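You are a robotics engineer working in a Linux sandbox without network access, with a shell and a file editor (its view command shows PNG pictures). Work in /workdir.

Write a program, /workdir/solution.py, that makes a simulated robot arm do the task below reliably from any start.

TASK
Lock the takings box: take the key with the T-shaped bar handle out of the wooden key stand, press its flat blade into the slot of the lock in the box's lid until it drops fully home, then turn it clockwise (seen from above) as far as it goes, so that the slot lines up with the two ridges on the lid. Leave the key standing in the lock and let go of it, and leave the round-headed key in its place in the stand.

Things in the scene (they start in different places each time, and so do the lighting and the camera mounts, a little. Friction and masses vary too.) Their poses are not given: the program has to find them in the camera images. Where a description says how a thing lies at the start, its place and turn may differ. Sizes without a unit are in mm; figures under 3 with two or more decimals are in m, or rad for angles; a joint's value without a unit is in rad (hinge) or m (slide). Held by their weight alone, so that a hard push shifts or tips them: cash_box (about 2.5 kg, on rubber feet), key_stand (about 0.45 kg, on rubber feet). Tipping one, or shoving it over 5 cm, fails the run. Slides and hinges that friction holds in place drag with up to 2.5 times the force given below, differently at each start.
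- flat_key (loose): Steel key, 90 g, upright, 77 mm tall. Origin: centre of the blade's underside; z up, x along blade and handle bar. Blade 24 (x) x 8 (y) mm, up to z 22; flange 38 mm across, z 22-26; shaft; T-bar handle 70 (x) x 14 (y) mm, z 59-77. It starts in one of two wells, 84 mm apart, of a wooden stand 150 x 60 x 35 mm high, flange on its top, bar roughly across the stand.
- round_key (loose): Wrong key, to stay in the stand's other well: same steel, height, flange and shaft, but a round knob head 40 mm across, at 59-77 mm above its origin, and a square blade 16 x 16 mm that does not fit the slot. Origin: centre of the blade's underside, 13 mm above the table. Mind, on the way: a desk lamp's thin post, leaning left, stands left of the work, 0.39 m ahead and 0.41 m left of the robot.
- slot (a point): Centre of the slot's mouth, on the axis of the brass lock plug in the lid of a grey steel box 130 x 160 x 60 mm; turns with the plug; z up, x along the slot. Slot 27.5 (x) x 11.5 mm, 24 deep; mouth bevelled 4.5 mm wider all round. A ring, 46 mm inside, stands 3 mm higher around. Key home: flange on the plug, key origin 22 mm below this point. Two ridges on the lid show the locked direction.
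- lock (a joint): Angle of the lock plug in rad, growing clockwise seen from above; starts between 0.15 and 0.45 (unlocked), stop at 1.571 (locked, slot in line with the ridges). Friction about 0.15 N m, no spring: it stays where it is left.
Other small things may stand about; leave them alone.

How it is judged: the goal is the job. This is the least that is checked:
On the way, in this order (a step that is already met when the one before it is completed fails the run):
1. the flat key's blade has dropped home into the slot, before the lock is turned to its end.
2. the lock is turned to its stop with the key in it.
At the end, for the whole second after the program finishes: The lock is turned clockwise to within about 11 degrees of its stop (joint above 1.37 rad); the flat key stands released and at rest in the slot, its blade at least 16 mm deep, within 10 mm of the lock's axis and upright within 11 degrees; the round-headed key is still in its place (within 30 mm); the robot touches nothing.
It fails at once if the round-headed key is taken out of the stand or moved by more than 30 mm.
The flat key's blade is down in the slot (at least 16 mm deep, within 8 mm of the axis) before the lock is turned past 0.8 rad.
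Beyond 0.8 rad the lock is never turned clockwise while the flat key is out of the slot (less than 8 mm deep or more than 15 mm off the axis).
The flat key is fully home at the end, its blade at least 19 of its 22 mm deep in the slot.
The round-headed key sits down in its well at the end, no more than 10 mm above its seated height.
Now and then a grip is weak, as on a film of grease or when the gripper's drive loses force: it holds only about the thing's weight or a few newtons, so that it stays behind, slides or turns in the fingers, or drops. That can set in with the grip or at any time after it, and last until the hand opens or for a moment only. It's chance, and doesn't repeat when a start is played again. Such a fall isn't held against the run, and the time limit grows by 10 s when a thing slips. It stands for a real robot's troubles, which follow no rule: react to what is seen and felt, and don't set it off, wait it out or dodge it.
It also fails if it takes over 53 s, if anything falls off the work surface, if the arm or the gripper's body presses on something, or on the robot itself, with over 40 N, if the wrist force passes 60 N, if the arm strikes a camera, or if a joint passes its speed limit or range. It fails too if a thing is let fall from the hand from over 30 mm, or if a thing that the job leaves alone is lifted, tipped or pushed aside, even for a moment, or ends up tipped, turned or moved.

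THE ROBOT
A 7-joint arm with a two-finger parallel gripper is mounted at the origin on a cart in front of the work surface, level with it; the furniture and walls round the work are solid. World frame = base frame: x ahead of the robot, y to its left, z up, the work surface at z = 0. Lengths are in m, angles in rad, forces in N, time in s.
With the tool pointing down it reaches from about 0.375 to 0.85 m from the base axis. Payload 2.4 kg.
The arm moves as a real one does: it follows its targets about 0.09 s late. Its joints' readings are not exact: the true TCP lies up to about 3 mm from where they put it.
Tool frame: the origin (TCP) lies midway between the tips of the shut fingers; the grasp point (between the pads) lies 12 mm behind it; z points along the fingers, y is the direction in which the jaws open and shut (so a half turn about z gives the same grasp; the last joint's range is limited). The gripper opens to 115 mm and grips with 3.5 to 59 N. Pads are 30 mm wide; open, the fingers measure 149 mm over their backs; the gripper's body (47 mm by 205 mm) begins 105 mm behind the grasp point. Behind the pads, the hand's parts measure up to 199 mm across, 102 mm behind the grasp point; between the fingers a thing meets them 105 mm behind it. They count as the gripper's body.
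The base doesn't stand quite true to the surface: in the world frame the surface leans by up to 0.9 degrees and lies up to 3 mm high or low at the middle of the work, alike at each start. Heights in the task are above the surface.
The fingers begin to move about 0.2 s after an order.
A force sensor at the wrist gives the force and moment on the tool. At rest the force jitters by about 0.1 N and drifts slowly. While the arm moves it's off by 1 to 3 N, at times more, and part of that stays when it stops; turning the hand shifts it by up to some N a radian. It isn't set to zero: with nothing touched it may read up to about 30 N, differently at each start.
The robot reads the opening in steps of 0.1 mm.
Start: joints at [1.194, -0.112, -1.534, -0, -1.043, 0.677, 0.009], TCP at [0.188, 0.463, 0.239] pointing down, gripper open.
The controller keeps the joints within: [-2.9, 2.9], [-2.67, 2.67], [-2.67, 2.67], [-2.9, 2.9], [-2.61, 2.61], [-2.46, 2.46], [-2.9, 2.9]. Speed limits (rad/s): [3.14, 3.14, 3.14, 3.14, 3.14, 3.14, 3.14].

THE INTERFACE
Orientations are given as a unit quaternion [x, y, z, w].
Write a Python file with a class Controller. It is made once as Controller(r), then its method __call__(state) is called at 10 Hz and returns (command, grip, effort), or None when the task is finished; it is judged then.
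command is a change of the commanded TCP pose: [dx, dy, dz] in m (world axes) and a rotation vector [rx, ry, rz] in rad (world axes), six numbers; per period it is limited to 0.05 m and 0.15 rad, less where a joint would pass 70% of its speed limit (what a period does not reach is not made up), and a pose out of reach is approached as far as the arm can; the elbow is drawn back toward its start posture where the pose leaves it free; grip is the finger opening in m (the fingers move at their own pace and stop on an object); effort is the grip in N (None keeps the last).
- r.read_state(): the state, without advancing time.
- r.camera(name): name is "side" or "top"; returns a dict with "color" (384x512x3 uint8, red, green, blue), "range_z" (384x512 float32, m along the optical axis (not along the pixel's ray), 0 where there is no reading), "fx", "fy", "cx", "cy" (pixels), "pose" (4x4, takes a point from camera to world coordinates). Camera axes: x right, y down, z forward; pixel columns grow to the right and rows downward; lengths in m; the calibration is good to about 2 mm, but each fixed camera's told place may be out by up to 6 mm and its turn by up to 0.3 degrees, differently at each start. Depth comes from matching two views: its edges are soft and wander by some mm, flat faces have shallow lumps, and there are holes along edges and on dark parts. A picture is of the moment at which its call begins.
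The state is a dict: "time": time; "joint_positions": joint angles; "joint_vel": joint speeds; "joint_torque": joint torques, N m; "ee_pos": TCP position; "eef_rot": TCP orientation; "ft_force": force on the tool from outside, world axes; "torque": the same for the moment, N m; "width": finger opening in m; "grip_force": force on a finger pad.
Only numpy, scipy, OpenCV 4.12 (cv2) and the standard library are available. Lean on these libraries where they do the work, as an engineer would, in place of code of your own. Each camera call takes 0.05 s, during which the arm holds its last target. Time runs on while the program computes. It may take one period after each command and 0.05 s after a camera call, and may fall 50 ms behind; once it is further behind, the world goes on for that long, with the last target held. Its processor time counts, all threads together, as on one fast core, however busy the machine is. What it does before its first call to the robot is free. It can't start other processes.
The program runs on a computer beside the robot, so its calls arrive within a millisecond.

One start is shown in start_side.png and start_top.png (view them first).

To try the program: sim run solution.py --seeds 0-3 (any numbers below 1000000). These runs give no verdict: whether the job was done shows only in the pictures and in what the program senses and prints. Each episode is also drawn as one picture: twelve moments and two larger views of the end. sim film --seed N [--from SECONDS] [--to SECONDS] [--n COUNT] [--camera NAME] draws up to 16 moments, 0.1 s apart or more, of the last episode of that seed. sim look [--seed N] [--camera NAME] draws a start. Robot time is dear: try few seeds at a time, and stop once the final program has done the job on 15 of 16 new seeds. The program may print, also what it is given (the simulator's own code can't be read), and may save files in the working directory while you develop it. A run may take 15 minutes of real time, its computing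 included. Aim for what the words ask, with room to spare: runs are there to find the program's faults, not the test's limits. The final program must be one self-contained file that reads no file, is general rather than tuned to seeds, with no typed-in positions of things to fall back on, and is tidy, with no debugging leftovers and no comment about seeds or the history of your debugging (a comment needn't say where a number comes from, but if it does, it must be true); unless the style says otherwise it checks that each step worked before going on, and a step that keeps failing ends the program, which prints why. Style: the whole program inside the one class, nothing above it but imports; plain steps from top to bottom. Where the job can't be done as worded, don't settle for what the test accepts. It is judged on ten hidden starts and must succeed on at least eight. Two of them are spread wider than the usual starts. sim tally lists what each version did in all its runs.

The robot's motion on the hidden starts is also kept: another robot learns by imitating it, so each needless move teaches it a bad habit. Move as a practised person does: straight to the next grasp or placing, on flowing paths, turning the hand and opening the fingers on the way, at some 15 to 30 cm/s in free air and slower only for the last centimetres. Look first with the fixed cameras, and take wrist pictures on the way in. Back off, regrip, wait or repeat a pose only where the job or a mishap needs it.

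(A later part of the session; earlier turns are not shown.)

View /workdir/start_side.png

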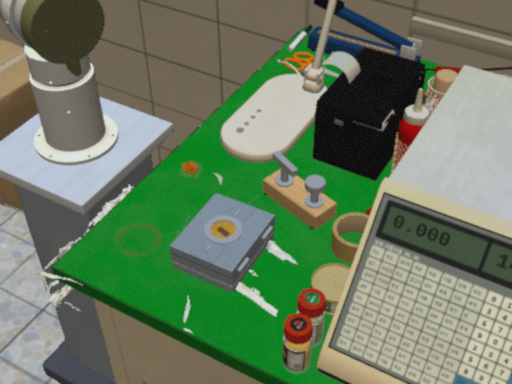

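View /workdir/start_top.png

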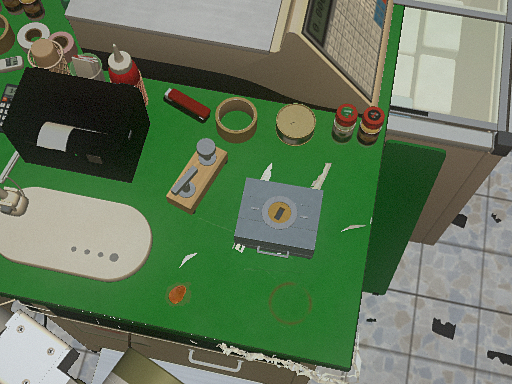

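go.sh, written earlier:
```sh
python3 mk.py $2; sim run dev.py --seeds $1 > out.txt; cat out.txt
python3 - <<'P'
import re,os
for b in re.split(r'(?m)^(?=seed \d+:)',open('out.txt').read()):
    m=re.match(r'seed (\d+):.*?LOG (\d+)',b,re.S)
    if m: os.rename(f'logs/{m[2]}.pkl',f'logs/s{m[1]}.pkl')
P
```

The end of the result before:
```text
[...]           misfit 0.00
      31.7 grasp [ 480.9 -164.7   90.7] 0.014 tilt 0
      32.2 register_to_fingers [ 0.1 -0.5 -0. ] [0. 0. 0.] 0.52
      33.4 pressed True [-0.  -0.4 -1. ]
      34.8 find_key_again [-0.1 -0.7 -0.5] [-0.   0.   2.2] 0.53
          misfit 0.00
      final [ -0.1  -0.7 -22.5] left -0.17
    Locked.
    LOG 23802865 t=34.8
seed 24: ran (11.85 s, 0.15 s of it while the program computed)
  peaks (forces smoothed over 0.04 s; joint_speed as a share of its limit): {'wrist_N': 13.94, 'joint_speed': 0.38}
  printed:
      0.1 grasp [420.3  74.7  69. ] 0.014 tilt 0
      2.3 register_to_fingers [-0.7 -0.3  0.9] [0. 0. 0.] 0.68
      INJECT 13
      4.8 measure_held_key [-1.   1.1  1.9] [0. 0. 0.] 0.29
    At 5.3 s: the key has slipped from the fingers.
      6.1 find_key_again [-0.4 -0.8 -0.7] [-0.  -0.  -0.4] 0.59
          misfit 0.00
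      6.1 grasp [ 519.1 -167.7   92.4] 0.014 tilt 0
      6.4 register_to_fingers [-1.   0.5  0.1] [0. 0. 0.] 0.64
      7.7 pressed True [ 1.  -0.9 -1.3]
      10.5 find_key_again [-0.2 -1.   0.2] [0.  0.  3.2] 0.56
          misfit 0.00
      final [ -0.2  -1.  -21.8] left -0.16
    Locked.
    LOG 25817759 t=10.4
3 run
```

```bash
cd /workdir && cat -n solution.py | sed -n 1,400p
```

```bash
cd /workdir && cat -n solution.py | sed -n '401,$p'; cat go.sh; cat mk.py; cat x_drop.py; cat t11.py
```

```text
     1	import itertools
     2	
     3	import cv2
     4	import numpy as np
     5	from scipy.spatial.transform import Rotation
     6	
     7	
     8	class Controller:
     9	    """Takes the T-handled key from its stand, presses it into the lock and turns it.
    10	
    11	    The job is a generator that yields one command per period. A step that does not work
    12	    raises RuntimeError with the reason; job() then lets go, looks afresh and carries on
    13	    from what it sees. A pose is a pair (rotation matrix, position).
    14	    """
    15	
    16	    DT = 0.1
    17	    UP = np.array([0.0, 0.0, 1.0])
    18	    START = np.array([0.188, 0.463, 0.239])
    19	    GATE = np.array([0.33, 0.25, 0.225])  # clear of the lamp, and out of the cameras' way
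    20	    CLEAR = 0.15  # height at which the fingers are clear of a key in the lock
    21	    SPEED, ACCELERATION, TURN_RATE = 0.28, 0.7, 1.0
    22	    EFFORT = 45.0
    23	
    24	    STAND_TOP, LID_TOP, RING = 0.035, 0.060, 0.003
    25	    BLADE, BAR_MIDDLE, KEY_TOP = 0.022, 0.068, 0.077
    26	    BAR_WIDTH, BAR_LENGTH, FLANGE = 0.014, 0.070, 0.038
    27	    PLAY = 0.19  # how far the hand turns before the blade drives the plug
    28	    LYING = 1.8  # tilt of a key that rests on its bar and its flange
    29	    LEAN = 0.9  # tilt of the hand that stands such a key up
    30	    # Aims along and across the slot, one for each try at it.
    31	    NUDGES = 0.0025 * np.array([(0, 0), (0, 0), (0, 1), (0, -1), (1, 0), (-1, 0), (0, 0)])
    32	    SEEN = 0.38  # least score of a fit that is believed
    33	    WRIST = 0.38  # about how far the wrist is behind the TCP
    34	
    35	    def __init__(self, r):
    36	        self.r = r
    37	        self.rng = np.random.default_rng(0)
    38	        bar = np.vstack([self.block((-0.035, 0.035), (-0.005, 0.005), (0.061, 0.075)),
    39	                         self.block((-0.033, 0.033), (-0.007, 0.007), (0.061, 0.075)),
    40	                         self.block((-0.033, 0.033), (-0.005, 0.005), (0.059, 0.077))])
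    41	        bar_top = self.block((-0.034, 0.034), (-0.006, 0.006), (0.077,))
    42	        shaft, flange = self.disc(0.007, 0.026, 0.059), self.disc(0.019, 0.022, 0.026)
    43	        self.seated_key = [bar_top, bar, shaft, self.disc(0.019, 0.026), flange]
    44	        self.whole_key = self.seated_key + [self.block((-0.012, 0.012), (-0.004, 0.004), (0, 0.022))]
    45	        self.lid = [self.block((-0.08, 0.08), (-0.065, 0.065), (0,))]
    46	        self.shift = {"top": np.zeros(3), "side": np.zeros(3)}  # added to the cameras' told places
    47	        self.doubt = 0.005  # how far they may still be out
    48	        self.brightness = {}
    49	
    50	        self.state = r.read_state()
    51	        self.target = self.START.copy()
    52	        self.target_rot = self.pointing_down(self.heading(self.hand()[0]))
    53	        self.speed = 0.0
    54	        self.outrun = False  # whether the arm may have dropped part of a command
    55	        self.opening = self.state["width"]
    56	        self.key = None  # where the key was last seen or put
    57	        self.grip_width, self.open_width = self.BAR_WIDTH, self.opening
    58	        self.held = None  # its pose in the hand while it is carried
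    59	        self.collisions = []  # widths of the holds that ran into something
    60	        self.stop_felt = False
    61	        self.steps = self.job()
    62	
    63	    def __call__(self, state):
    64	        self.state = state
    65	        command = next(self.steps, None)
    66	        return None if command is None else (command, self.opening, self.EFFORT)
    67	
    68	    # ---------------------------------------------------------------- the job
    69	
    70	    def job(self):
    71	        troubles = []
    72	        for _ in range(12):
    73	            try:
    74	                if self.key is None:
    75	                    self.survey()
    76	                else:
    77	                    yield from self.find_key_again()
    78	                if self.is_locked():
    79	                    print("Locked.")
    80	                    return
    81	                yield from self.reach()
    82	                yield from self.grip()
    83	                if self.in_lock(self.key):
    84	                    yield from self.press_home()
    85	                    yield from self.turn()
    86	                elif self.can_insert():
    87	                    yield from self.insert()
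    88	                    if self.grip_width == self.BAR_WIDTH:
    89	                        yield from self.turn()
    90	                else:
    91	                    yield from self.lay_on_lid()
    92	            except RuntimeError as trouble:
    93	                troubles.append(str(trouble))
    94	                print(f"At {self.state['time']:.1f} s: {trouble}.")
    95	            if self.key is not None:
    96	                yield from self.let_go()
    97	            if troubles and troubles.count(troubles[-1]) == 4:
    98	                print(f"Giving up: {troubles[-1]}, time after time.")
    99	                return
   100	        print("Giving up: the key will not stay home and turned.")
   101	
   102	    def survey(self):
   103	        self.first_views = self.look()
   104	        self.find_lock(self.first_views)
   105	        self.key = self.first_key = self.find_key_in_stand(self.first_views)
   106	        if self.key is None:
   107	            raise RuntimeError("the flat key is not to be seen in the stand")
   108	
   109	    def reach(self):
   110	        """Brings the open fingers round the key, checking the cameras against them on the way in."""
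   111	        rot, grasp, self.grip_width = self.choose_grasp()
   112	        spare = self.left_to_turn(self.key[0]) + 0.3 if self.in_lock(self.key) else 0.0
   113	        rot = self.handiest([rot, rot @ self.upright(np.pi)], grasp, spare)
   114	        offset = grasp - self.key[1]
   115	        back = -rot[:, 2]
   116	        standing = self.key[0][2, 2] > 0.85
   117	        above = grasp + (0.05 if standing else 0.06) * back
   118	        over = np.r_[above[:2], max(above[2], self.CLEAR - 0.01)]
   119	        if np.linalg.norm(self.target[:2] - over[:2]) > 0.1:
   120	            over[2] = max(over[2], 0.2)
   121	        way = [self.GATE] if self.target[1] > self.GATE[1] + 0.01 else []
   122	        self.opening = self.open_width = self.grip_width + (0.036 if standing else 0.018)
   123	        path = self.plan(way + [over, above], rot, end_speed=0.12 if standing else 0.05, rounding=0.15)
   124	        self.register_to_fingers((yield from self.follow_and_look(path)))
   125	        grasp = self.key[1] + offset
   126	        path = self.plan([grasp + 0.03 * back, grasp], rot, speed=0.12 if standing else 0.03)
   127	        yield from self.follow(path[:-2], limit=12 if standing else 8)
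   128	        self.opening = 0.0
   129	        yield from self.follow(path[-2:], limit=12)
   130	
   131	    def grip(self):
   132	        for _ in range(14):
   133	            yield self.step()
   134	            if self.state["grip_force"] > 0.8 * self.EFFORT:
   135	                break
   136	        else:
   137	            raise RuntimeError("the grip is weak")
   138	        if abs(self.state["width"] - self.grip_width) > 0.004:
   139	            raise RuntimeError("the fingers have not closed squarely on the key")
   140	        # Closing has centred and squared the key between the pads.
   141	        rot, pos = self.hand()
   142	        key_rot, key_pos = rot.T @ self.key[0], rot.T @ (self.key[1] - pos)
   143	        if self.grip_width != self.FLANGE:
   144	            face = key_rot[:, np.argmax(np.abs(key_rot[1, :2]))]
   145	            key_rot = Rotation.align_vectors([0, np.sign(face[1]), 0], face)[0].as_matrix() @ key_rot
   146	        self.held = (key_rot, key_pos * (1, 0, 1))
   147	
   148	    def insert(self):
   149	        """Carries the key to the slot and presses it home, looking at how it hangs on the way in."""
   150	        options = [self.upright(self.slot_heading + turn) @ self.held[0].T for turn in (0, np.pi)]
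   151	        key_rot = self.handiest(options, self.lock, spare=1.7 * (self.grip_width == self.BAR_WIDTH)) @ self.held[0]
   152	        hover = (key_rot, self.lock + 0.028 * self.UP)
   153	        path = self.plan_carry(*self.hand_for(hover), end_speed=0.1)
   154	        yield from self.lift(path[:5])
   155	        views = yield from self.follow_and_look(path[5:])
   156	        self.measure_held_key(views)
   157	        for along, across in self.NUDGES:
   158	            if not self.can_insert():
   159	                raise RuntimeError("the key has swung round in the fingers")
   160	            rot, mouth = self.hand_for((key_rot, self.lock + key_rot @ (along, across, 0)))
   161	            yield from self.follow(self.plan([mouth + 0.018 * self.UP, mouth + 0.004 * self.UP], rot,
   162	                                             speed=0.1, end_speed=0.03))
   163	            self.key = (key_rot, self.lock - self.BLADE * self.UP)
   164	            if (yield from self.press_home()):
   165	                return
   166	            yield self.halt()
   167	            self.measure_held_key(self.look())
   168	            if self.in_lock(self.held_key()):
   169	                return
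   170	            print(f"At {self.state['time']:.1f} s: the blade has missed the slot.")
   171	            clear = max(0.01, self.lock[2] + 0.025 - self.held_key()[1][2])
   172	            yield from self.follow(self.plan([self.target + clear * self.UP]))
   173	            yield from self.catch_up()
   174	        raise RuntimeError("the blade does not enter the slot")
   175	
   176	    def lift(self, path):
   177	        """The start of a carry. A key whose grip fades this early is lowered back."""
   178	        start = self.target[2]
   179	        for command in path:
   180	            if self.state["grip_force"] < 0.4 * self.EFFORT:
   181	                yield self.halt()
   182	                yield from self.set_down(start)
   183	                raise RuntimeError("the grip is weak")
   184	            yield from self.follow([command])
   185	
   186	    def press_home(self):
   187	        """Lowers the key until it meets something. Tells whether that was its flange landing on the plug."""
   188	        zero = np.array(self.state["ft_force"])
   189	        for _ in range(40):
   190	            self.check_held()
   191	            force = self.state["ft_force"] - zero
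   192	            to_go = self.held_key()[1][2] - (self.lock[2] - self.BLADE)
   193	            if force[2] > 3.5 or to_go < -0.004:
   194	                return abs(to_go) < 0.004
   195	            if force[2] < 1.5:
   196	                zero += 0.4 * force
   197	            pace = 0.004 if 0.009 < to_go < 0.02 else 0.0025 if to_go > 0.009 else 0.0015
   198	            yield self.step(np.r_[self.give_way(force), -pace, 0, 0, 0])
   199	        return False
   200	
   201	    def turn(self):
   202	        """Turns the key about the lock's axis until the stop is felt."""
   203	        held, self.held = self.held, None
   204	        width, seat = self.state["width"], self.hand()[1][2]
   205	        zero = np.array(self.state["ft_force"])
   206	        moments = [self.state["torque"][2]] * 6
   207	        left = self.left_to_turn(self.target_rot @ held[0]) + self.PLAY
   208	        rate = 0.0
   209	        while moments[-1] < max(moments[0] + 0.5, np.median(moments[-6:-2]) + 0.2) or left > 0.3:
   210	            if self.state["width"] > width + 0.004:
   211	                raise RuntimeError("the key turns in the fingers")
   212	            if left < -0.3 or moments[-1] > moments[0] + 1.1:
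   213	                raise RuntimeError("the lock's stop is not where it should be")
   214	            rate = min(rate + 0.05, 0.12, max(0.025, 0.45 * left))
   215	            left -= rate
   216	            arm = -self.target_rot @ held[1]
   217	            move = self.upright(-rate) @ arm - arm
   218	            move += np.r_[self.give_way(self.state["ft_force"] - zero), seat - self.target[2]]
   219	            self.key = (self.hand()[0] @ held[0], self.lock - self.BLADE * self.UP)
   220	            yield self.step(np.r_[move, 0, 0, -rate])
   221	            moments.append(self.state["torque"][2])
   222	        self.stop_felt = True
   223	        self.opening = self.open_width
   224	        yield self.step(np.r_[0, 0, 0, 0, 0, 0.05])
   225	
   226	    def lay_on_lid(self):
   227	        """Lays a fallen key flat on the lock, its head to where the hand has room to lean."""
   228	        axis = self.held[0][:, 2]
   229	        heading = self.laying_heading()
   230	        tip = np.clip(self.LYING - np.arccos(-axis[2]), -0.8, 0.8)
   231	        down = self.pointing_down(np.pi * (axis[0] < 0))
   232	        rots = [Rotation.from_euler("yxz", (tip, roll, heading)).as_matrix() @ down for roll in np.linspace(-0.5, 0.5, 11)]
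   233	        rot = min(rots, key=lambda option: abs(option[2] @ self.held[0][:, 0]))  # the bar as level as may be
   234	        key_rot = rot @ self.held[0]
   235	        key_pos = self.lock - 0.049 * key_rot[:, 2]
   236	        key_pos[2] = self.lock[2] + self.RING - self.lowest_point(key_rot)
   237	        path = self.plan_carry(*self.hand_for((key_rot, key_pos + 0.008 * self.UP)), end_speed=0.03)
   238	        yield from self.lift(path[:5])
   239	        yield from self.follow(path[5:])
   240	        self.key = (key_rot, key_pos)
   241	        yield from self.set_down(self.target[2] - 0.016)
   242	
   243	    def set_down(self, floor):
   244	        """Lowers the held key until it rests on something, or the hand is down at the height floor."""
   245	        zero = self.state["ft_force"][2]
   246	        while self.target[2] > floor and self.state["ft_force"][2] < zero + 3.5 and not self.is_lost():
   247	            yield self.step(np.r_[0, 0, -0.0025, 0, 0, 0])
   248	            zero = min(zero, self.state["ft_force"][2])
   249	        self.held = None
   250	
   251	    def let_go(self):
   252	        """Opens the fingers, once the key has something under it, and rises clear."""
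   253	        if self.held is not None and not self.in_lock(self.held_key()):
   254	            yield from self.set_down(0.02)
   255	        self.held, self.speed, self.opening = None, 0.0, self.open_width
   256	        for _ in range(8):
   257	            yield self.step()
   258	            if self.state["width"] > self.grip_width + 0.004 and self.state["grip_force"] < 1:
   259	                break
   260	        rise = np.clip(self.CLEAR - self.target[2], 0, 0.06)
   261	        for command in self.plan([self.target + rise * self.UP]) + [np.zeros(6)]:
   262	            yield self.step(command)
   263	        yield from self.catch_up()
   264	
   265	    # ---------------------------------------------------------------- where things stand
   266	
   267	    def in_lock(self, key):
   268	        offset = key[1] - self.lock
   269	        return np.linalg.norm(offset[:2]) < 0.007 and offset[2] < -0.014 and key[0][2, 2] > 0.97
   270	
   271	    def is_lost(self):
   272	        return self.state["width"] < self.grip_width - 0.006
   273	
   274	    def can_insert(self):
   275	        """Whether the hand can lean far enough to hold the key upright over the slot."""
   276	        lean = {self.BAR_WIDTH: 0.35, self.BAR_LENGTH: self.LEAN + 0.15}.get(self.grip_width, 0.0)
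   277	        return -self.held[0][2, 2] > np.cos(lean)
   278	
   279	    def lowest_point(self, key_rot):
   280	        return (np.vstack(self.whole_key) @ key_rot[2]).min()
   281	
   282	    def left_to_turn(self, key_rot):
   283	        """The clockwise angle from the key's bar to the ridges."""
   284	        return (self.heading(key_rot) - self.ridge_heading + np.pi / 4) % np.pi - np.pi / 4
   285	
   286	    def is_locked(self):
   287	        return (self.stop_felt and self.in_lock(self.key) and self.left_to_turn(self.key[0]) < 0.05
   288	                and self.key[1][2] < self.lock[2] - self.BLADE + 0.004)
   289	
   290	    def scenery(self):
   291	        """The points of all that stood about at the start, but for the flat key."""
   292	        depth = cv2.medianBlur(self.first_views[0]["range_z"], 5)
   293	        nearest = cv2.erode(np.where(depth > 0, depth, np.inf), np.ones((7, 7)))
   294	        sharp = (depth > 0) & (depth - nearest < 0.012)  # leaves out the smear beside edges
   295	        cloud = self.cloud(dict(self.first_views[0], range_z=depth))[sharp]
   296	        was_key = (np.linalg.norm(cloud[:, :2] - self.first_key[1][:2], axis=1) < 0.045) & (cloud[:, 2] > 0.042)
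   297	        return cloud[~was_key & (cloud[:, 0] > 0.25)]
   298	
   299	    def laying_heading(self):
   300	        """Where the head of a key laid on the lid points.
   301	
   302	        The hand leans that way to take it and the other way to stand it in the slot. For the
   303	        second, left is better if the wrist has room there: the side camera then sees the blade.
   304	        """
   305	        left = self.upright(self.slot_heading)[:, 1]
   306	        left = left * np.sign(left[1])
   307	        wrist = self.lock + 0.045 * self.UP + self.WRIST * (np.sin(self.LEAN) * left + np.cos(self.LEAN) * self.UP)
   308	        has_room = np.sort(np.linalg.norm(self.scenery() - wrist, axis=1))[10] > 0.145
   309	        return np.arctan2(self.lock[1], self.lock[0]) + (-1.6 if has_room else 1.9)
   310	
   311	    def choose_grasp(self):
   312	        """The hand's rotation and position for taking the key as it is, and the width it has there."""
   313	        rot, pos = self.key
   314	        axis = rot[:, 2]
   315	        if axis[2] > 0.85:
   316	            return self.hand_rot(rot[:, 1], -axis), pos + 0.056 * axis, self.BAR_WIDTH
   317	
   318	        bar = pos + self.BAR_MIDDLE * axis
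   319	        head = np.r_[axis[:2], 0] / np.linalg.norm(axis[:2])
   320	        if (np.linalg.norm(bar - self.lock) < 0.045 and abs(np.arccos(axis[2]) - self.LYING) < 0.2
   321	                and head @ self.upright(self.laying_heading())[:, 0] > 0.85 and abs(rot[2, 0]) < 0.15):
   322	            # Laid ready on the lid: the pads' lower corners take the ends of the bar.
   323	            cos, sin = np.cos(self.LEAN), np.sin(self.LEAN)
   324	            hand_rot = self.hand_rot(np.cross(self.UP, head), -sin * head - cos * self.UP)
   325	            return hand_rot, bar - 0.007 * self.UP - 0.0145 * (cos * head - sin * self.UP), self.BAR_LENGTH
   326	        return self.roomiest_grasp()
   327	
   328	    def roomiest_grasp(self):
   329	        """Of the holds on a fallen key, the one that leaves the hand the most room."""
   330	        rot, pos = self.key
   331	        level = np.cross(self.UP, rot[:, 2]) / np.linalg.norm(rot[:2, 2])
   332	        # Width: height on the key, direction to close along, how far the fingertips go past, and whether it can do.
   333	        holds = {0.024: (0.001, rot[:, 0], 0.008, rot[2, 2] < 0.2 and abs(rot[2, 0]) < 0.5),
   334	                 self.BAR_LENGTH: (self.BAR_MIDDLE, rot[:, 0], 0.003, abs(rot[2, 0]) < 0.72),
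   335	                 self.FLANGE: (0.024, level, 0.007, rot[2, 2] < 0.5),
   336	                 self.BAR_WIDTH: (self.BAR_MIDDLE, rot[:, 1], 0.006, abs(rot[2, 1]) < 0.72)}
   337	        scenery = self.scenery()
   338	        scenery = scenery[np.linalg.norm(scenery - pos, axis=1) < 0.25]
   339	        options = []
   340	        for (rank, width), lean, aside in itertools.product(enumerate(holds), (0, 0.4, -0.4), (0, 0.009, -0.009)):
   341	            height, closing, depth, possible = holds[width]
   342	            if not possible or (aside and height < self.BLADE):
   343	                continue
   344	            pointing = Rotation.from_rotvec(lean * closing).apply(closing[2] * closing - self.UP)
   345	            hand_rot = self.hand_rot(closing, pointing)
   346	            grasp = pos + height * rot[:, 2] + hand_rot @ (aside, 0, depth)
   347	            x, y, z = ((scenery - grasp) @ hand_rot).T
   348	            fingers = np.max([abs(x) - 0.016, abs(abs(y) - width / 2 - 0.012) - 0.014, z], axis=0)
   349	            body = np.max([abs(x) - 0.024, abs(y) - 0.103, z + 0.114], axis=0)
   350	            room = np.partition(np.minimum(fingers, body), 3)[3]
   351	            merit = min(room, 0.005) - 0.0005 * rank - 0.005 * abs(lean) - 0.2 * abs(aside)
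   352	            merit -= 0.004 * self.collisions.count(width)
   353	            options.append((merit, hand_rot, grasp, width))
   354	        merit, *grasp = max(options, key=lambda option: option[0])
   355	        if merit < -0.01:
   356	            raise RuntimeError("there is no room for the fingers round the fallen key")
   357	        return grasp
   358	
   359	    # ---------------------------------------------------------------- moving
   360	
   361	    def step(self, command=np.zeros(6)):
   362	        self.target = self.target + command[:3]
   363	        self.target_rot = Rotation.from_rotvec(command[3:]).as_matrix() @ self.target_rot
   364	        self.outrun |= np.abs(self.state["joint_vel"]).max() > 2.0
   365	        return command
   366	
   367	    def halt(self):
   368	        """Takes back what the arm has not yet followed."""
   369	        back = self.hand()[1] - self.target
   370	        self.speed, self.outrun = 0.0, True
   371	        return self.step(np.r_[back * min(1.0, 0.035 / (np.linalg.norm(back) + 1e-9)), 0, 0, 0])
   372	
   373	    def catch_up(self):
   374	        """After a command that may have been cut short, lets the arm settle and reckons on from where it is."""
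   375	        if self.outrun:
   376	            for _ in range(3):
   377	                yield self.step()
   378	            rot, pos = self.hand()
   379	            if np.linalg.norm(pos - self.target) > 0.004 or np.abs(rot - self.target_rot).max() > 0.015:
   380	                self.target_rot, self.target = rot, pos
   381	            self.speed, self.outrun = 0.0, False
   382	
   383	    def follow(self, path, limit=25):
   384	        zero = np.array(self.state["ft_force"])
   385	        for command in path:
   386	            self.check_held()
   387	            if np.linalg.norm(self.state["ft_force"] - zero) > limit:
   388	                self.collisions.append(self.grip_width)
   389	                yield self.halt()
   390	                raise RuntimeError("the hand has run into something")
   391	            yield self.step(command)
   392	
   393	    def follow_and_look(self, path):
   394	        """Follows a path and takes one picture in each of its last two periods."""
   395	        yield from self.follow(path[:-1])
   396	        top = self.picture("top")
   397	        yield from self.follow(path[-1:])
   398	        yield from self.catch_up()
   399	        return [top, self.picture("side")]
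   400
```

```text
   401	    def check_held(self):
   402	        if self.held is not None and self.is_lost():
   403	            self.held = None
   404	            raise RuntimeError("the key has slipped from the fingers")
   405	
   406	    def plan_carry(self, rot, pos, end_speed):
   407	        """Up, over the round key's head and down again."""
   408	        key_rot, key_pos = self.held_key()
   409	        lowest = key_pos[2] + self.lowest_point(key_rot)
   410	        high = max(self.target[2] + max(0.105 - lowest, 0.03), pos[2] + 0.015)
   411	        return self.plan([np.r_[self.target[:2], high], np.r_[pos[:2], high], pos], rot,
   412	                         end_speed=end_speed, rounding=0.045, turn_after=0.035)
   413	
   414	    def plan(self, points, rot=None, speed=SPEED, end_speed=0.0, rounding=0.04, turn_after=0.0):
   415	        """The commands that pass the points with rounded corners and turn the hand to rot on the way."""
   416	        points = [self.target] + list(points)
   417	        curve = [points[0]]
   418	        t = np.linspace(0, 1, 15)[:, None]
   419	        for i, (a, b, c) in enumerate(zip(points, points[1:], points[2:])):
   420	            enter = b + (a - b) * min(1.0 if i == 0 else 0.5, rounding / (np.linalg.norm(a - b) + 1e-9))
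   421	            leave = b + (c - b) * min(1.0 if i == len(points) - 3 else 0.5, rounding / (np.linalg.norm(c - b) + 1e-9))
   422	            curve.extend((1 - t) ** 2 * enter + 2 * t * (1 - t) * b + t ** 2 * leave)
   423	        curve = np.array(curve + [points[-1]])
   424	        along = np.r_[0, np.cumsum(np.linalg.norm(np.diff(curve, axis=0), axis=1) + 1e-9)]
   425	        length = along[-1]
   426	        _, spin, twist = self.spin_to(self.target_rot if rot is None else rot, points[-1])
   427	        turning = 0.92 * (length - turn_after)
   428	        turn_speed = self.TURN_RATE * turning / (max(np.linalg.norm(spin), 0.8 * abs(twist)) + 1e-9)
   429	        gain = self.ACCELERATION * self.DT
   430	        marks = [0.0]
   431	        while marks[-1] < length:
   432	            braking = np.sqrt(end_speed ** 2 + 2 * self.ACCELERATION * (length - marks[-1]) + gain ** 2 / 4) - gain / 2
   433	            self.speed = min(speed, turn_speed, self.speed + gain, max(braking, end_speed, 0.01))
   434	            marks.append(marks[-1] + self.speed * self.DT)
   435	        self.speed = end_speed
   436	        marks = np.array(marks) * length / marks[-1]
   437	        places = np.column_stack([np.interp(marks, along, column) for column in curve.T])
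   438	        share = np.clip((marks - turn_after) / turning, 0, 1)
   439	        share = 0.4 * share + 0.6 * share ** 2 * (3 - 2 * share)
   440	        return list(np.hstack([np.diff(places, axis=0), np.outer(np.diff(share), spin)]))
   441	
   442	    def spin_to(self, rot, pos, spare=0.0):
   443	        """The way round to rot that keeps the last joint in range, with an angle to spare.
   444	
   445	        Returns its cost, its rotation vector and about how far the last joint twists.
   446	        """
   447	        wrist, goal = self.target - self.WRIST * self.target_rot[:, 2], pos - self.WRIST * rot[:, 2]
   448	        swing = np.arctan2(goal[1], goal[0]) - np.arctan2(wrist[1], wrist[0])
   449	        short = Rotation.from_matrix(rot @ self.target_rot.T).as_rotvec()
   450	        spins = [short]
   451	        if abs(short[2]) > 1.5:
   452	            spins.append(short * (1 - 2 * np.pi / np.linalg.norm(short)))
   453	        options = []
   454	        for spin in spins:
   455	            twist = swing + spin @ self.target_rot[:, 2]
   456	            joint = self.state["joint_positions"][6] + twist
   457	            options.append((np.linalg.norm(spin) + 30 * max(0, joint + spare - 2.75, -2.75 - joint), spin, twist))
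   458	        return min(options, key=lambda option: option[0])
   459	
   460	    def handiest(self, rots, pos, spare=0.0):
   461	        return min(rots, key=lambda rot: self.spin_to(rot, pos, spare)[0])
   462	
   463	    @staticmethod
   464	    def give_way(force):
   465	        """A sideways step that eases the force felt."""
   466	        size = np.linalg.norm(force[:2]) + 1e-9
   467	        return force[:2] / size * np.clip(0.00015 * (size - 3.5), 0, 0.001)
   468	
   469	    def hand(self):
   470	        return Rotation.from_quat(self.state["eef_rot"]).as_matrix(), np.array(self.state["ee_pos"])
   471	
   472	    def held_key(self):
   473	        rot, pos = self.hand()
   474	        return rot @ self.held[0], pos + rot @ self.held[1]
   475	
   476	    def hand_for(self, key):
   477	        """The hand pose that brings the held key to a pose."""
   478	        rot = key[0] @ self.held[0].T
   479	        return rot, key[1] - rot @ self.held[1]
   480	
   481	    @staticmethod
   482	    def hand_rot(closing, pointing):
   483	        pointing = pointing / np.linalg.norm(pointing)
   484	        return np.column_stack([np.cross(closing, pointing), closing, pointing])
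   485	
   486	    @staticmethod
   487	    def upright(heading):
   488	        return Rotation.from_rotvec([0, 0, heading]).as_matrix()
   489	
   490	    def pointing_down(self, heading):
   491	        return self.upright(heading) @ np.diag([1.0, -1.0, -1.0])
   492	
   493	    @staticmethod
   494	    def heading(rot):
   495	        return np.arctan2(rot[1, 0], rot[0, 0])
   496	
   497	    # ---------------------------------------------------------------- finding things
   498	
   499	    def find_lock(self, views):
   500	        """Finds the brass plug, the slot and the lid, and makes the cameras agree on the plug."""
   501	        top = views[0]
   502	        cloud = self.cloud(top)
   503	        hue, saturation, value = cv2.split(cv2.cvtColor(top["color"], cv2.COLOR_RGB2HSV))
   504	        level = np.abs(cloud[..., 2] - self.LID_TOP) < 0.018
   505	        grey = cloud[level & (saturation <= 115)]
   506	        candidates = [(0.0, None)]
   507	        for blob in self.blobs(level & (hue > 10) & (hue < 36) & (saturation > 115) & (value > 45), 60):
   508	            centre = np.r_[cloud[blob][:, :2].mean(axis=0), self.LID_TOP]
   509	            distance = np.linalg.norm(grey[:, :2] - centre[:2], axis=1)
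   510	            area = np.sum((distance > 0.027) & (distance < 0.06)) * (np.median(top["range_z"][blob]) / top["fx"]) ** 2
   511	            candidates.append((area / (np.pi * (0.06 ** 2 - 0.027 ** 2)), centre))
   512	        lid_share, rough = max(candidates, key=lambda candidate: candidate[0])
   513	        if lid_share < 0.5:
   514	            raise RuntimeError("the lock is not to be seen")
   515	
   516	        centres = []
   517	        for view in views:
   518	            cloud = self.cloud(view)
   519	            lid = np.linalg.norm(cloud[..., :2] - rough[:2], axis=2) < 0.055
   520	            self.shift[view["name"]][2] += self.LID_TOP + 0.0005 - np.median(cloud[lid][:, 2])
   521	            plug, score = self.fit([view], [self.disc(0.023, self.RING)], (np.eye(3), rough),
   522	                                   self.freedom(0.009, 0.009), tries=900)
   523	            if score < self.SEEN:
   524	                raise RuntimeError(f"the plug is not clear in the {view['name']} camera")
   525	            centres.append(plug[1])
   526	        self.lock = np.mean(centres, axis=0)
   527	        for view, centre in zip(views, centres):
   528	            self.shift[view["name"]] += self.lock - centre
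   529	
   530	        throat = [self.block((-0.01375, 0.01375), (-0.00575, 0.00575), (-0.0042,))]
   531	        slot, _ = self.best(self.fit([top], throat, (self.upright(start), self.lock), self.freedom(turn=0.5), tries=90)
   532	                            for start in (-1.05, 0.0, 1.05))
   533	        slot, _ = self.fit(views, throat, slot, self.freedom(0.0007, 0.0007, 0.001, turn=0.1), tries=600)
   534	        self.slot_heading = self.heading(slot[0])
   535	        # The ridges run along the lid's long side, 1.12 to 1.42 rad clockwise of the slot.
   536	        lid, _ = self.fit(views, self.lid, (self.upright(self.slot_heading - 1.27), self.lock),
   537	                          self.freedom(turn=0.15), tries=90)
   538	        self.ridge_heading = self.heading(lid[0])
   539	
   540	    def follow_box(self, views):
   541	        """Notes where the box has gone, if it has been pushed."""
   542	        was = (self.upright(self.ridge_heading), self.lock)
   543	        lid, score = self.fit(views, self.lid, was, self.freedom(0.006, 0.006, turn=0.04), hand_from=0.0, tries=500)
   544	        turn = self.heading(lid[0] @ was[0].T)
   545	        if score > self.SEEN and (np.linalg.norm(lid[1] - self.lock) > 0.0015 or abs(turn) > 0.02):
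   546	            self.lock = lid[1]
   547	            self.ridge_heading += turn
   548	            self.slot_heading += turn
   549	
   550	    def find_key_in_stand(self, views):
   551	        """The key under the bar-shaped patch at handle height, or None."""
   552	        cloud = self.cloud(views[0])
   553	        seat = self.STAND_TOP - self.BLADE
   554	        level = np.abs(cloud[..., 2] - seat - self.KEY_TOP) < 0.018
   555	        found = [(None, self.SEEN)]
   556	        for blob in self.blobs(level & (np.linalg.norm(cloud - self.lock, axis=2) < 0.45), 50):
   557	            points = cloud[blob][:, :2]
   558	            variance, axes = np.linalg.eigh(np.cov(points.T))
   559	            width, length = np.sqrt(12 * variance)
   560	            if width < 0.028 and 0.05 < length < 0.09:
   561	                guess = (self.upright(np.arctan2(axes[1, 1], axes[0, 1])), np.r_[points.mean(axis=0), seat])
   562	                found.append(self.fit(views, self.seated_key, guess, self.freedom(0.004, 0.004, turn=0.08)))
   563	        return self.best(found)[0]
   564	
   565	    def find_key_again(self):
   566	        """Looks where the key was left; failing that, moves the arm aside and searches."""
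   567	        views = self.look()
   568	        was_in_lock = self.in_lock(self.key)
   569	        self.follow_box(views)
   570	        if was_in_lock:
   571	            self.key = (self.key[0], self.lock - self.BLADE * self.UP)
   572	            parts, freedom = self.seated_key, self.freedom(0.001, 0.001, 0.003, turn=0.2)
   573	        elif self.key[0][2, 2] > 0.999:
   574	            parts, freedom = self.seated_key, self.freedom(0.003, 0.003, turn=0.2)
   575	        else:
   576	            parts, freedom = self.whole_key, self.freedom(0.003, 0.003, 0.002, 0.06, 0.08)
   577	        key, score = self.fit(views, parts, self.key, freedom, pivot=0.045, hand_from=0.0, tries=500, rounds=5)
   578	        if score < self.SEEN or self.misfit(views, key) > 0.3:
   579	            rot = self.handiest([self.pointing_down(0), self.pointing_down(np.pi)], self.GATE)
   580	            yield from self.follow(self.plan([np.r_[self.target[:2], self.GATE[2]], self.GATE], rot, rounding=0.06))
   581	            yield self.step()
   582	            yield from self.catch_up()
   583	            views = self.look()
   584	            self.follow_box(views)
   585	            key = self.find_key_in_stand(views) or self.find_fallen_key(views)
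   586	        self.key = key
   587	
   588	    def misfit(self, views, key):
   589	        """How far, from 0 to 1, the cameras see through a key in this pose or it sinks into the table."""
   590	        points = np.vstack([self.block(np.linspace(-0.028, 0.028, 7), (0,), (self.BAR_MIDDLE,)),
   591	                            self.block((0,), (0,), (0.01, 0.024, 0.04))]) @ key[0].T + key[1]
   592	        beyond = [-0.003 - key[1][2] - self.lowest_point(key[0])]
   593	        for view in views:
   594	            depth = cv2.remap(view["range_z"], self.project(view, points)[None], None, cv2.INTER_NEAREST)[0]
   595	            beyond.append(np.clip(depth - (points - self.eye(view)) @ view["pose"][:3, 2] - 0.003, 0, 0.02).mean())
   596	        return min(1.0, max(beyond) / 0.02)
   597	
   598	    def find_fallen_key(self, views):
   599	        """Fits the key, in any attitude, to what has come into view since the first pictures."""
   600	        for view, first in zip(views, self.first_views):
   601	            change = cv2.GaussianBlur(view["image"] - first["image"], (0, 0), 0.7)
   602	            view["changed"] = np.linalg.norm(change, axis=2) > 0.9
   603	            view["edges"] *= cv2.dilate(view["changed"].astype(np.uint8), np.ones((5, 5)))[..., None]
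   604	        top, cloud = views[0], self.cloud(views[0])
   605	        risen = top["changed"] & (self.first_views[0]["range_z"] - top["range_z"] > 0.004)
   606	        risen &= (np.abs(cloud[..., 2] - 0.07) < 0.075) & (np.linalg.norm(cloud - self.lock, axis=2) < 0.45)
   607	        risen &= cv2.cvtColor(top["color"], cv2.COLOR_RGB2HSV)[..., 1] < 90  # steel, not wood
   608	        on_box = (cloud - self.lock) @ self.upright(self.ridge_heading)
   609	        risen &= (np.abs(on_box[..., :2]) > (0.084, 0.069)).any(axis=2) | (on_box[..., 2] > 0.007)
   610	        patches = [cloud[blob & risen] for blob in self.blobs(cv2.dilate(risen.astype(np.uint8), np.ones((7, 7))), 250)]
   611	        patches = [patch for patch in patches if np.ptp(patch[:, :2], axis=0).max() < 0.14]
   612	        if not patches:
   613	            raise RuntimeError("the key is not to be seen")
   614	        middle = max(patches, key=len).mean(axis=0) - 0.003 * self.UP
   615	        freedom = self.freedom(0.004, 0.004, 0.004, 0.15, 0.15)
   616	        found = []
   617	        rolls_and_tilts = ((0, 0.3), (0, 1.1), (0, self.LYING), (0, 2.5), (0.8, 1.5), (1.57, 1.3), (2.35, 1.5))
   618	        for (roll, tilt), heading in itertools.product(rolls_and_tilts, np.arange(12) * np.pi / 6):
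   619	            rot = Rotation.from_euler("zxz", (roll, tilt, heading)).as_matrix()
   620	            found.append(self.fit(views, self.whole_key, (rot, middle - 0.045 * rot[:, 2]), freedom,
   621	                                  pivot=0.045, tries=150, rounds=2))
   622	        for kept, size in ((12, 1.0), (4, 0.6), (1, 0.4)):
   623	            found.sort(key=lambda result: 0.4 * self.misfit(views, result[0]) - result[1])
   624	            found = [self.fit(views, self.whole_key, key, size * freedom, pivot=0.045, tries=400)
   625	                     for key, _ in found[:kept]]
   626	        if found[0][1] < 0.7 * self.SEEN:
   627	            raise RuntimeError("the key is not to be seen")
   628	        return found[0][0]
   629	
   630	    def register_to_fingers(self, views):
   631	        """Shifts the cameras so that the fingers show where the arm says they are."""
   632	        half = views[0]["width"] / 2
   633	        tips = [np.vstack([self.block((-0.0145, 0.0145), (side * half,), (0, -0.06)),
   634	                           self.block((-0.013, 0.013), (side * (half + 0.015),), (0,)),
   635	                           self.block((-0.0135, 0.0135), (side * (half + 0.0175),), (-0.06,))]) for side in (1, -1)]
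   636	        seen, score = self.fit(views, tips, views[0]["hand"], self.doubt * self.freedom(1, 1, 0.3),
   637	                               hand_from=0.058, in_hand=True, tries=600)
   638	        if score > self.SEEN:
   639	            self.shift_scene(views[0]["hand"][1] - seen[1])
   640	            self.doubt = 0.0015
   641	
   642	    def shift_scene(self, offset):
   643	        self.shift = {name: shift + offset for name, shift in self.shift.items()}
   644	        self.lock = self.lock + offset
   645	        self.key = (self.key[0], self.key[1] + offset)
   646	
   647	    def measure_held_key(self, views):
   648	        """Corrects the cameras by a key that sits as it was gripped, or else finds how it has slid."""
   649	        rot, pos = views[0]["hand"]
   650	        expected = (rot @ self.held[0], pos + rot @ self.held[1])
   651	        options = dict(pivot=self.BAR_MIDDLE, hand_from=0.0, in_hand=True)
   652	        key, score = self.fit(views, self.whole_key, expected, self.freedom(0.002, 0.002, 0.002), **options)
   653	        error = key[1] - expected[1]
   654	        if score < 0.48 or np.linalg.norm(error) > 0.0045 or self.grip_width != self.BAR_WIDTH:
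   655	            freedom = np.array([np.r_[0.003 * rot[:, 0], 0, 0, 0], np.r_[0.0015 * rot[:, 1], 0, 0, 0],
   656	                                np.r_[0.005 * rot[:, 2], 0, 0, 0], np.r_[0, 0, 0, 0.12 * rot[:, 1]]])
   657	            slides = (0.0, 0.01, 0.02, -0.01, -0.02) if self.grip_width == self.BAR_WIDTH else (0.0,)
   658	            slid, slid_score = self.best(self.fit(views, self.whole_key, (expected[0], expected[1] + slide * rot[:, 2]),
   659	                                                  freedom, tries=400, **options) for slide in slides)
   660	            if slid_score > score + 0.015:
   661	                self.held = (rot.T @ slid[0], rot.T @ (slid[1] - pos))
   662	                return
   663	        if score > self.SEEN:
   664	            self.shift_scene(-error * (1, 1, 0))
   665	            self.held = (self.held[0], self.held[1] + 0.5 * error[2] * rot[2])
   666	
   667	    # ---------------------------------------------------------------- pictures
   668	
   669	    def look(self):
   670	        return [self.picture("top"), self.picture("side")]
   671	
   672	    def picture(self, name):
   673	        """A camera's view, with the hand's pose at that moment and the structure tensor of its colours."""
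   674	        self.state = self.r.read_state()
   675	        view = dict(self.r.camera(name), name=name, hand=self.hand(), width=self.state["width"])
   676	        image = cv2.GaussianBlur(np.sqrt(view["color"], dtype=np.float32), (0, 0), 0.7)
   677	        view["image"] = image * (9.0 / self.brightness.setdefault(name, float(image.mean())))
   678	        dx, dy = (cv2.Sobel(view["image"], -1, *order, scale=1 / 8) for order in ((1, 0), (0, 1)))
   679	        view["edges"] = cv2.merge([cv2.transform(product, np.ones((1, 3))) for product in (dx * dx, dx * dy, dy * dy)])
   680	        return view
   681	
   682	    def eye(self, view):
   683	        return view["pose"][:3, 3] + self.shift[view["name"]]
   684	
   685	    def cloud(self, view):
   686	        """The world point of each pixel."""
   687	        depth = view["range_z"]
   688	        row, column = np.indices(depth.shape)
   689	        rays = np.dstack([(column - view["cx"]) / view["fx"], (row - view["cy"]) / view["fy"], np.ones(depth.shape)])
   690	        return (rays * depth[..., None]) @ view["pose"][:3, :3].T + self.eye(view)
   691	
   692	    def project(self, view, points):
   693	        local = (points - self.eye(view)) @ view["pose"][:3, :3]
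   694	        pixels = local[..., :2] / local[..., 2:] * (view["fx"], view["fy"]) + (view["cx"], view["cy"])
   695	        return pixels.astype(np.float32)
   696	
   697	    @staticmethod
   698	    def blobs(mask, least):
   699	        count, labels, stats, _ = cv2.connectedComponentsWithStats(mask.astype(np.uint8))
   700	        return [labels == i for i in range(1, count) if stats[i, cv2.CC_STAT_AREA] >= least]
   701	
   702	    @staticmethod
   703	    def block(xs, ys, zs):
   704	        return np.array(list(itertools.product(xs, ys, zs)), float)
   705	
   706	    @staticmethod
   707	    def disc(radius, *heights):
   708	        angles = np.linspace(0, 2 * np.pi, 24, endpoint=False)
   709	        return np.array([(radius * np.cos(a), radius * np.sin(a), z) for a in angles for z in heights])
   710	
   711	    @staticmethod
   712	    def freedom(x=0.0, y=0.0, z=0.0, tilt=0.0, turn=0.0):
   713	        """The motions (shift, rotation vector) that a fit may make, each of the size to be expected."""
   714	        motions = np.diag([x, y, z, tilt, tilt, turn])
   715	        return motions[motions.any(axis=1)]
   716	
   717	    @staticmethod
   718	    def best(fits):
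   719	        return max(fits, key=lambda result: result[1])
   720	
   721	    def covers(self, view, hand_from):
   722	        """The hand's body, and its fingers from hand_from behind their tips, as they stood in a picture."""
   723	        half = view["width"] / 2
   724	        parts = [self.block((-0.0235, 0.0235), (-0.1025, 0.1025), (-0.114, -0.19))]
   725	        parts += [self.block((-0.0145, 0.0145), (side * half, side * (half + 0.017)), (-hand_from, -0.114))
   726	                  for side in (1, -1)]
   727	        return [part @ view["hand"][0].T + view["hand"][1] for part in parts]
   728	
   729	    def outline(self, view, parts, pose, covers):
   730	        """Points on the visible outlines of convex parts, with the outlines' normals in the picture."""
   731	        hulls = [cv2.convexHull(self.project(view, cover)) for cover in covers]
   732	        placed = [part @ pose[0].T + pose[1] for part in parts]
   733	        points, normals = [], []
   734	        for part in sorted(placed, key=lambda corners: np.linalg.norm(corners.mean(axis=0) - self.eye(view))):
   735	            pixels = self.project(view, part)
   736	            ring = cv2.convexHull(pixels, returnPoints=False)[:, 0]
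   737	            ring = np.r_[ring, ring[0]]
   738	            sides = np.diff(pixels[ring], axis=0)
   739	            along = np.r_[0, np.cumsum(np.linalg.norm(sides, axis=1))]
   740	            marks = np.arange(0.5, along[-1], 1.5)
   741	            on_edge = np.column_stack([np.interp(marks, along, column) for column in part[ring].T])
   742	            tangents = sides[np.searchsorted(along, marks) - 1]
   743	            visible = [all(cv2.pointPolygonTest(hull, pixel, True) < -1 for hull in hulls)
   744	                       for pixel in self.project(view, on_edge).tolist()]
   745	            points.append(on_edge[visible])
   746	            normals.append((tangents[:, ::-1] * (1, -1) / np.linalg.norm(tangents, axis=1)[:, None])[visible])
   747	            hulls.append(pixels[ring])
   748	        return np.vstack(points), np.vstack(normals)
   749	
   750	    def fit(self, views, parts, guess, freedom, pivot=0.0, hand_from=None, in_hand=False, tries=250, rounds=4):
   751	        """Moves a model until its outline lies on the pictures' edges. Returns the pose and a score up to 1.
   752	
   753	        The model turns about the point of its axis at height pivot. With hand_from the hand hides
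   754	        parts of it, and with in_hand it moves with the hand from the first picture to the next.
   755	        """
   756	        mean, spread = np.zeros(len(freedom)), np.eye(len(freedom))
   757	        for _ in range(rounds):
   758	            samples = np.vstack([mean, self.rng.multivariate_normal(mean, spread, tries)])
   759	            motions = samples @ freedom
   760	            rots = Rotation.from_rotvec(motions[:, 3:]).as_matrix() @ guess[0]
   761	            positions = guess[1] + motions[:, :3] + pivot * (guess[0][:, 2] - rots[:, :, 2])
   762	            support, count = np.zeros(len(samples)), 1
   763	            for view in views:
   764	                before, now = views[0]["hand"], view["hand"] if in_hand else views[0]["hand"]
   765	                carried = now[0] @ before[0].T
   766	                turned, places = carried @ rots, (positions - before[1]) @ carried.T + now[1]
   767	                covers = [] if hand_from is None else self.covers(view, hand_from)
   768	                points, normals = self.outline(view, parts, (turned[0], places[0]), covers)
   769	                if len(points):
   770	                    moved = (points - places[0]) @ turned[0] @ turned.transpose(0, 2, 1) + places[:, None]
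   771	                    xx, xy, yy = cv2.split(cv2.remap(view["edges"], self.project(view, moved), None, cv2.INTER_LINEAR))
   772	                    a, b = normals.T
   773	                    across = np.sqrt(np.maximum((xx - yy) * (a * a - b * b) + 4 * xy * a * b, 0))
   774	                    support += (across / (across + 0.7)).sum(axis=1)
   775	                    count += len(points)
   776	            scores = support / count - 0.004 * (samples ** 2).sum(axis=1)
   777	            best = np.argsort(-scores)[:tries // 15]
   778	            mean = samples[best[0]]
   779	            spread = (samples[best] - mean).T @ (samples[best] - mean) / len(best) + 1e-3 * np.eye(len(freedom))
   780	        return (rots[best[0]], positions[best[0]]), scores[best[0]]
python3 mk.py $2; sim run dev.py --seeds $1 > out.txt; grep -v drawn out.txt
python3 - <<'P'
import re,os
for b in re.split(r'(?m)^(?=seed \d+:)',open('out.txt').read()):
    m=re.match(r'seed (\d+):.*?LOG (\d+)',b,re.S)
    if m: os.rename(f'logs/{m[2]}.pkl',f'logs/s{m[1]}.pkl')
P
import sys
extra=open(sys.argv[1]).read() if len(sys.argv)>1 else ''
open('dev.py','w').write(open('solution.py').read()+'''
import pickle
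np.set_printoptions(precision=1,suppress=True)
Base=Controller
class Logged(Base):
    def __init__(s,r):
        s.log=[];s.pics=[];s.fits=[]
        super().__init__(r)
    def where(s):
        g=s.steps;n=[]
        while g is not None: n.append(g.gi_code.co_name);g=g.gi_yieldfrom
        return '/'.join(n[1:])
    def picture(s,name):
        v=super().picture(name);w={a:b for a,b in v.items() if a not in('edges','image')}
        w['range_z']=w['range_z'].astype('float16')
        if name=='top': s.pics.append((s.state['time'],[w],{a:b.copy() for a,b in s.shift.items()}))
        else: s.pics[-1][1].append(w)
        return v
    def fit(s,views,parts,guess,*a,**k):
        import sys
        o=super().fit(views,parts,guess,*a,**k);s.fits.append((len(s.pics)-1,parts,None,o,{a:b.copy() for a,b in s.shift.items()}))
        n=sys._getframe(1).f_code.co_name
        if n in('register_to_fingers','measure_held_key','find_key_again'): print('  %.1f'%s.state['time'],n,(o[0][1]-guess[1])*1e3,np.degrees(Rotation.from_matrix(o[0][0]@guess[0].T).as_rotvec()),'%.2f'%o[1])
        return o
    def choose_grasp(s):
        o=super().choose_grasp();print('  %.1f'%s.state['time'],'grasp',o[1]*1e3,o[2],'tilt %.0f'%np.degrees(np.arccos(min(1,s.key[0][2,2]))));return o
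    def press_home(s):
        o=yield from super().press_home();print('  %.1f'%s.state['time'],'pressed',o,(s.held_key()[1]-s.lock+[0,0,.022])*1e3);return o
    def misfit(s,v,k):
        import sys
        o=super().misfit(v,k)
        if sys._getframe(1).f_code.co_name=='find_key_again': print('      misfit %.2f'%o)
        return o
    def is_locked(s):
        if s.stop_felt: print('  final',(s.key[1]-s.lock)*1e3,'left %.2f'%s.left_to_turn(s.key[0]))
        return super().is_locked()
    def __call__(s,st):
        c=super().__call__(st)
        s.log.append((st,s.target.copy(),s.target_rot.copy(),s.opening,s.where(),s.held))
        if c is None or (52<st['time']<52.15 or 61.5<st['time']<61.65):
            k='%08d'%int(abs(s.pics[0][1][0]['pose'][0,0])*1e8)
            pickle.dump((s.log,s.pics,s.fits),open('logs/%s.pkl'%k,'wb'));print('LOG',k,'t=%.1f'%st['time'])
        return c
class Controller(Logged):
    pass
'''+extra)
    n=0
    def __call__(s,st):
        c=super().__call__(st)
        if s.held is not None or s.n: s.n+=1
        N=5+int(abs(s.lock[0])*1e5)%9
        if c is not None and N<=s.n<N+3:
            if s.n==N: print('  INJECT',N)
            return c[0],.022,c[2]
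        return c
from t4 import *
import time
def run(path,i=-1):
    log,pics,fits=pickle.load(open(path,'rb'))
    class F(Fake):
        i=0
        def camera(s,n): return {k:(v.astype('float32') if k=='range_z' else v) for k,v in pics[s.i][1][n=='side'].items() if k not in('name','hand','width')}
    f=F();s=C(f);s.survey();f.i=i
    t=time.process_time();vs=s.look();s.follow_box(vs);s.key=s.find_fallen_key(vs);print(s.fit(vs,s.whole_key,s.key,s.freedom(.0001),tries=30)[1],'mis %.2f'%s.misfit(vs,s.key),s.key[1]*1e3,s.key[0][2]);t1=time.process_time()
    try:
        r,g,w=s.choose_grasp();print(path,'tilt %.0f'%np.degrees(np.arccos(s.key[0][2,2])),'w',w,'lean %.0f'%np.degrees(np.arccos(-r[2,2])),s.key[0].T@(g-s.key[1])*1e3,'%.2f %.2f'%(t1-t,time.process_time()-t1),'lay %.1f'%s.laying_heading())
    except RuntimeError as e: print(path,e)

run('keep/a18.pkl');run('keep/a19.pkl',3);run('keep/a22.pkl',4)
for i in range(2,8): run(f'logs_probe/s{i}.pkl')
```

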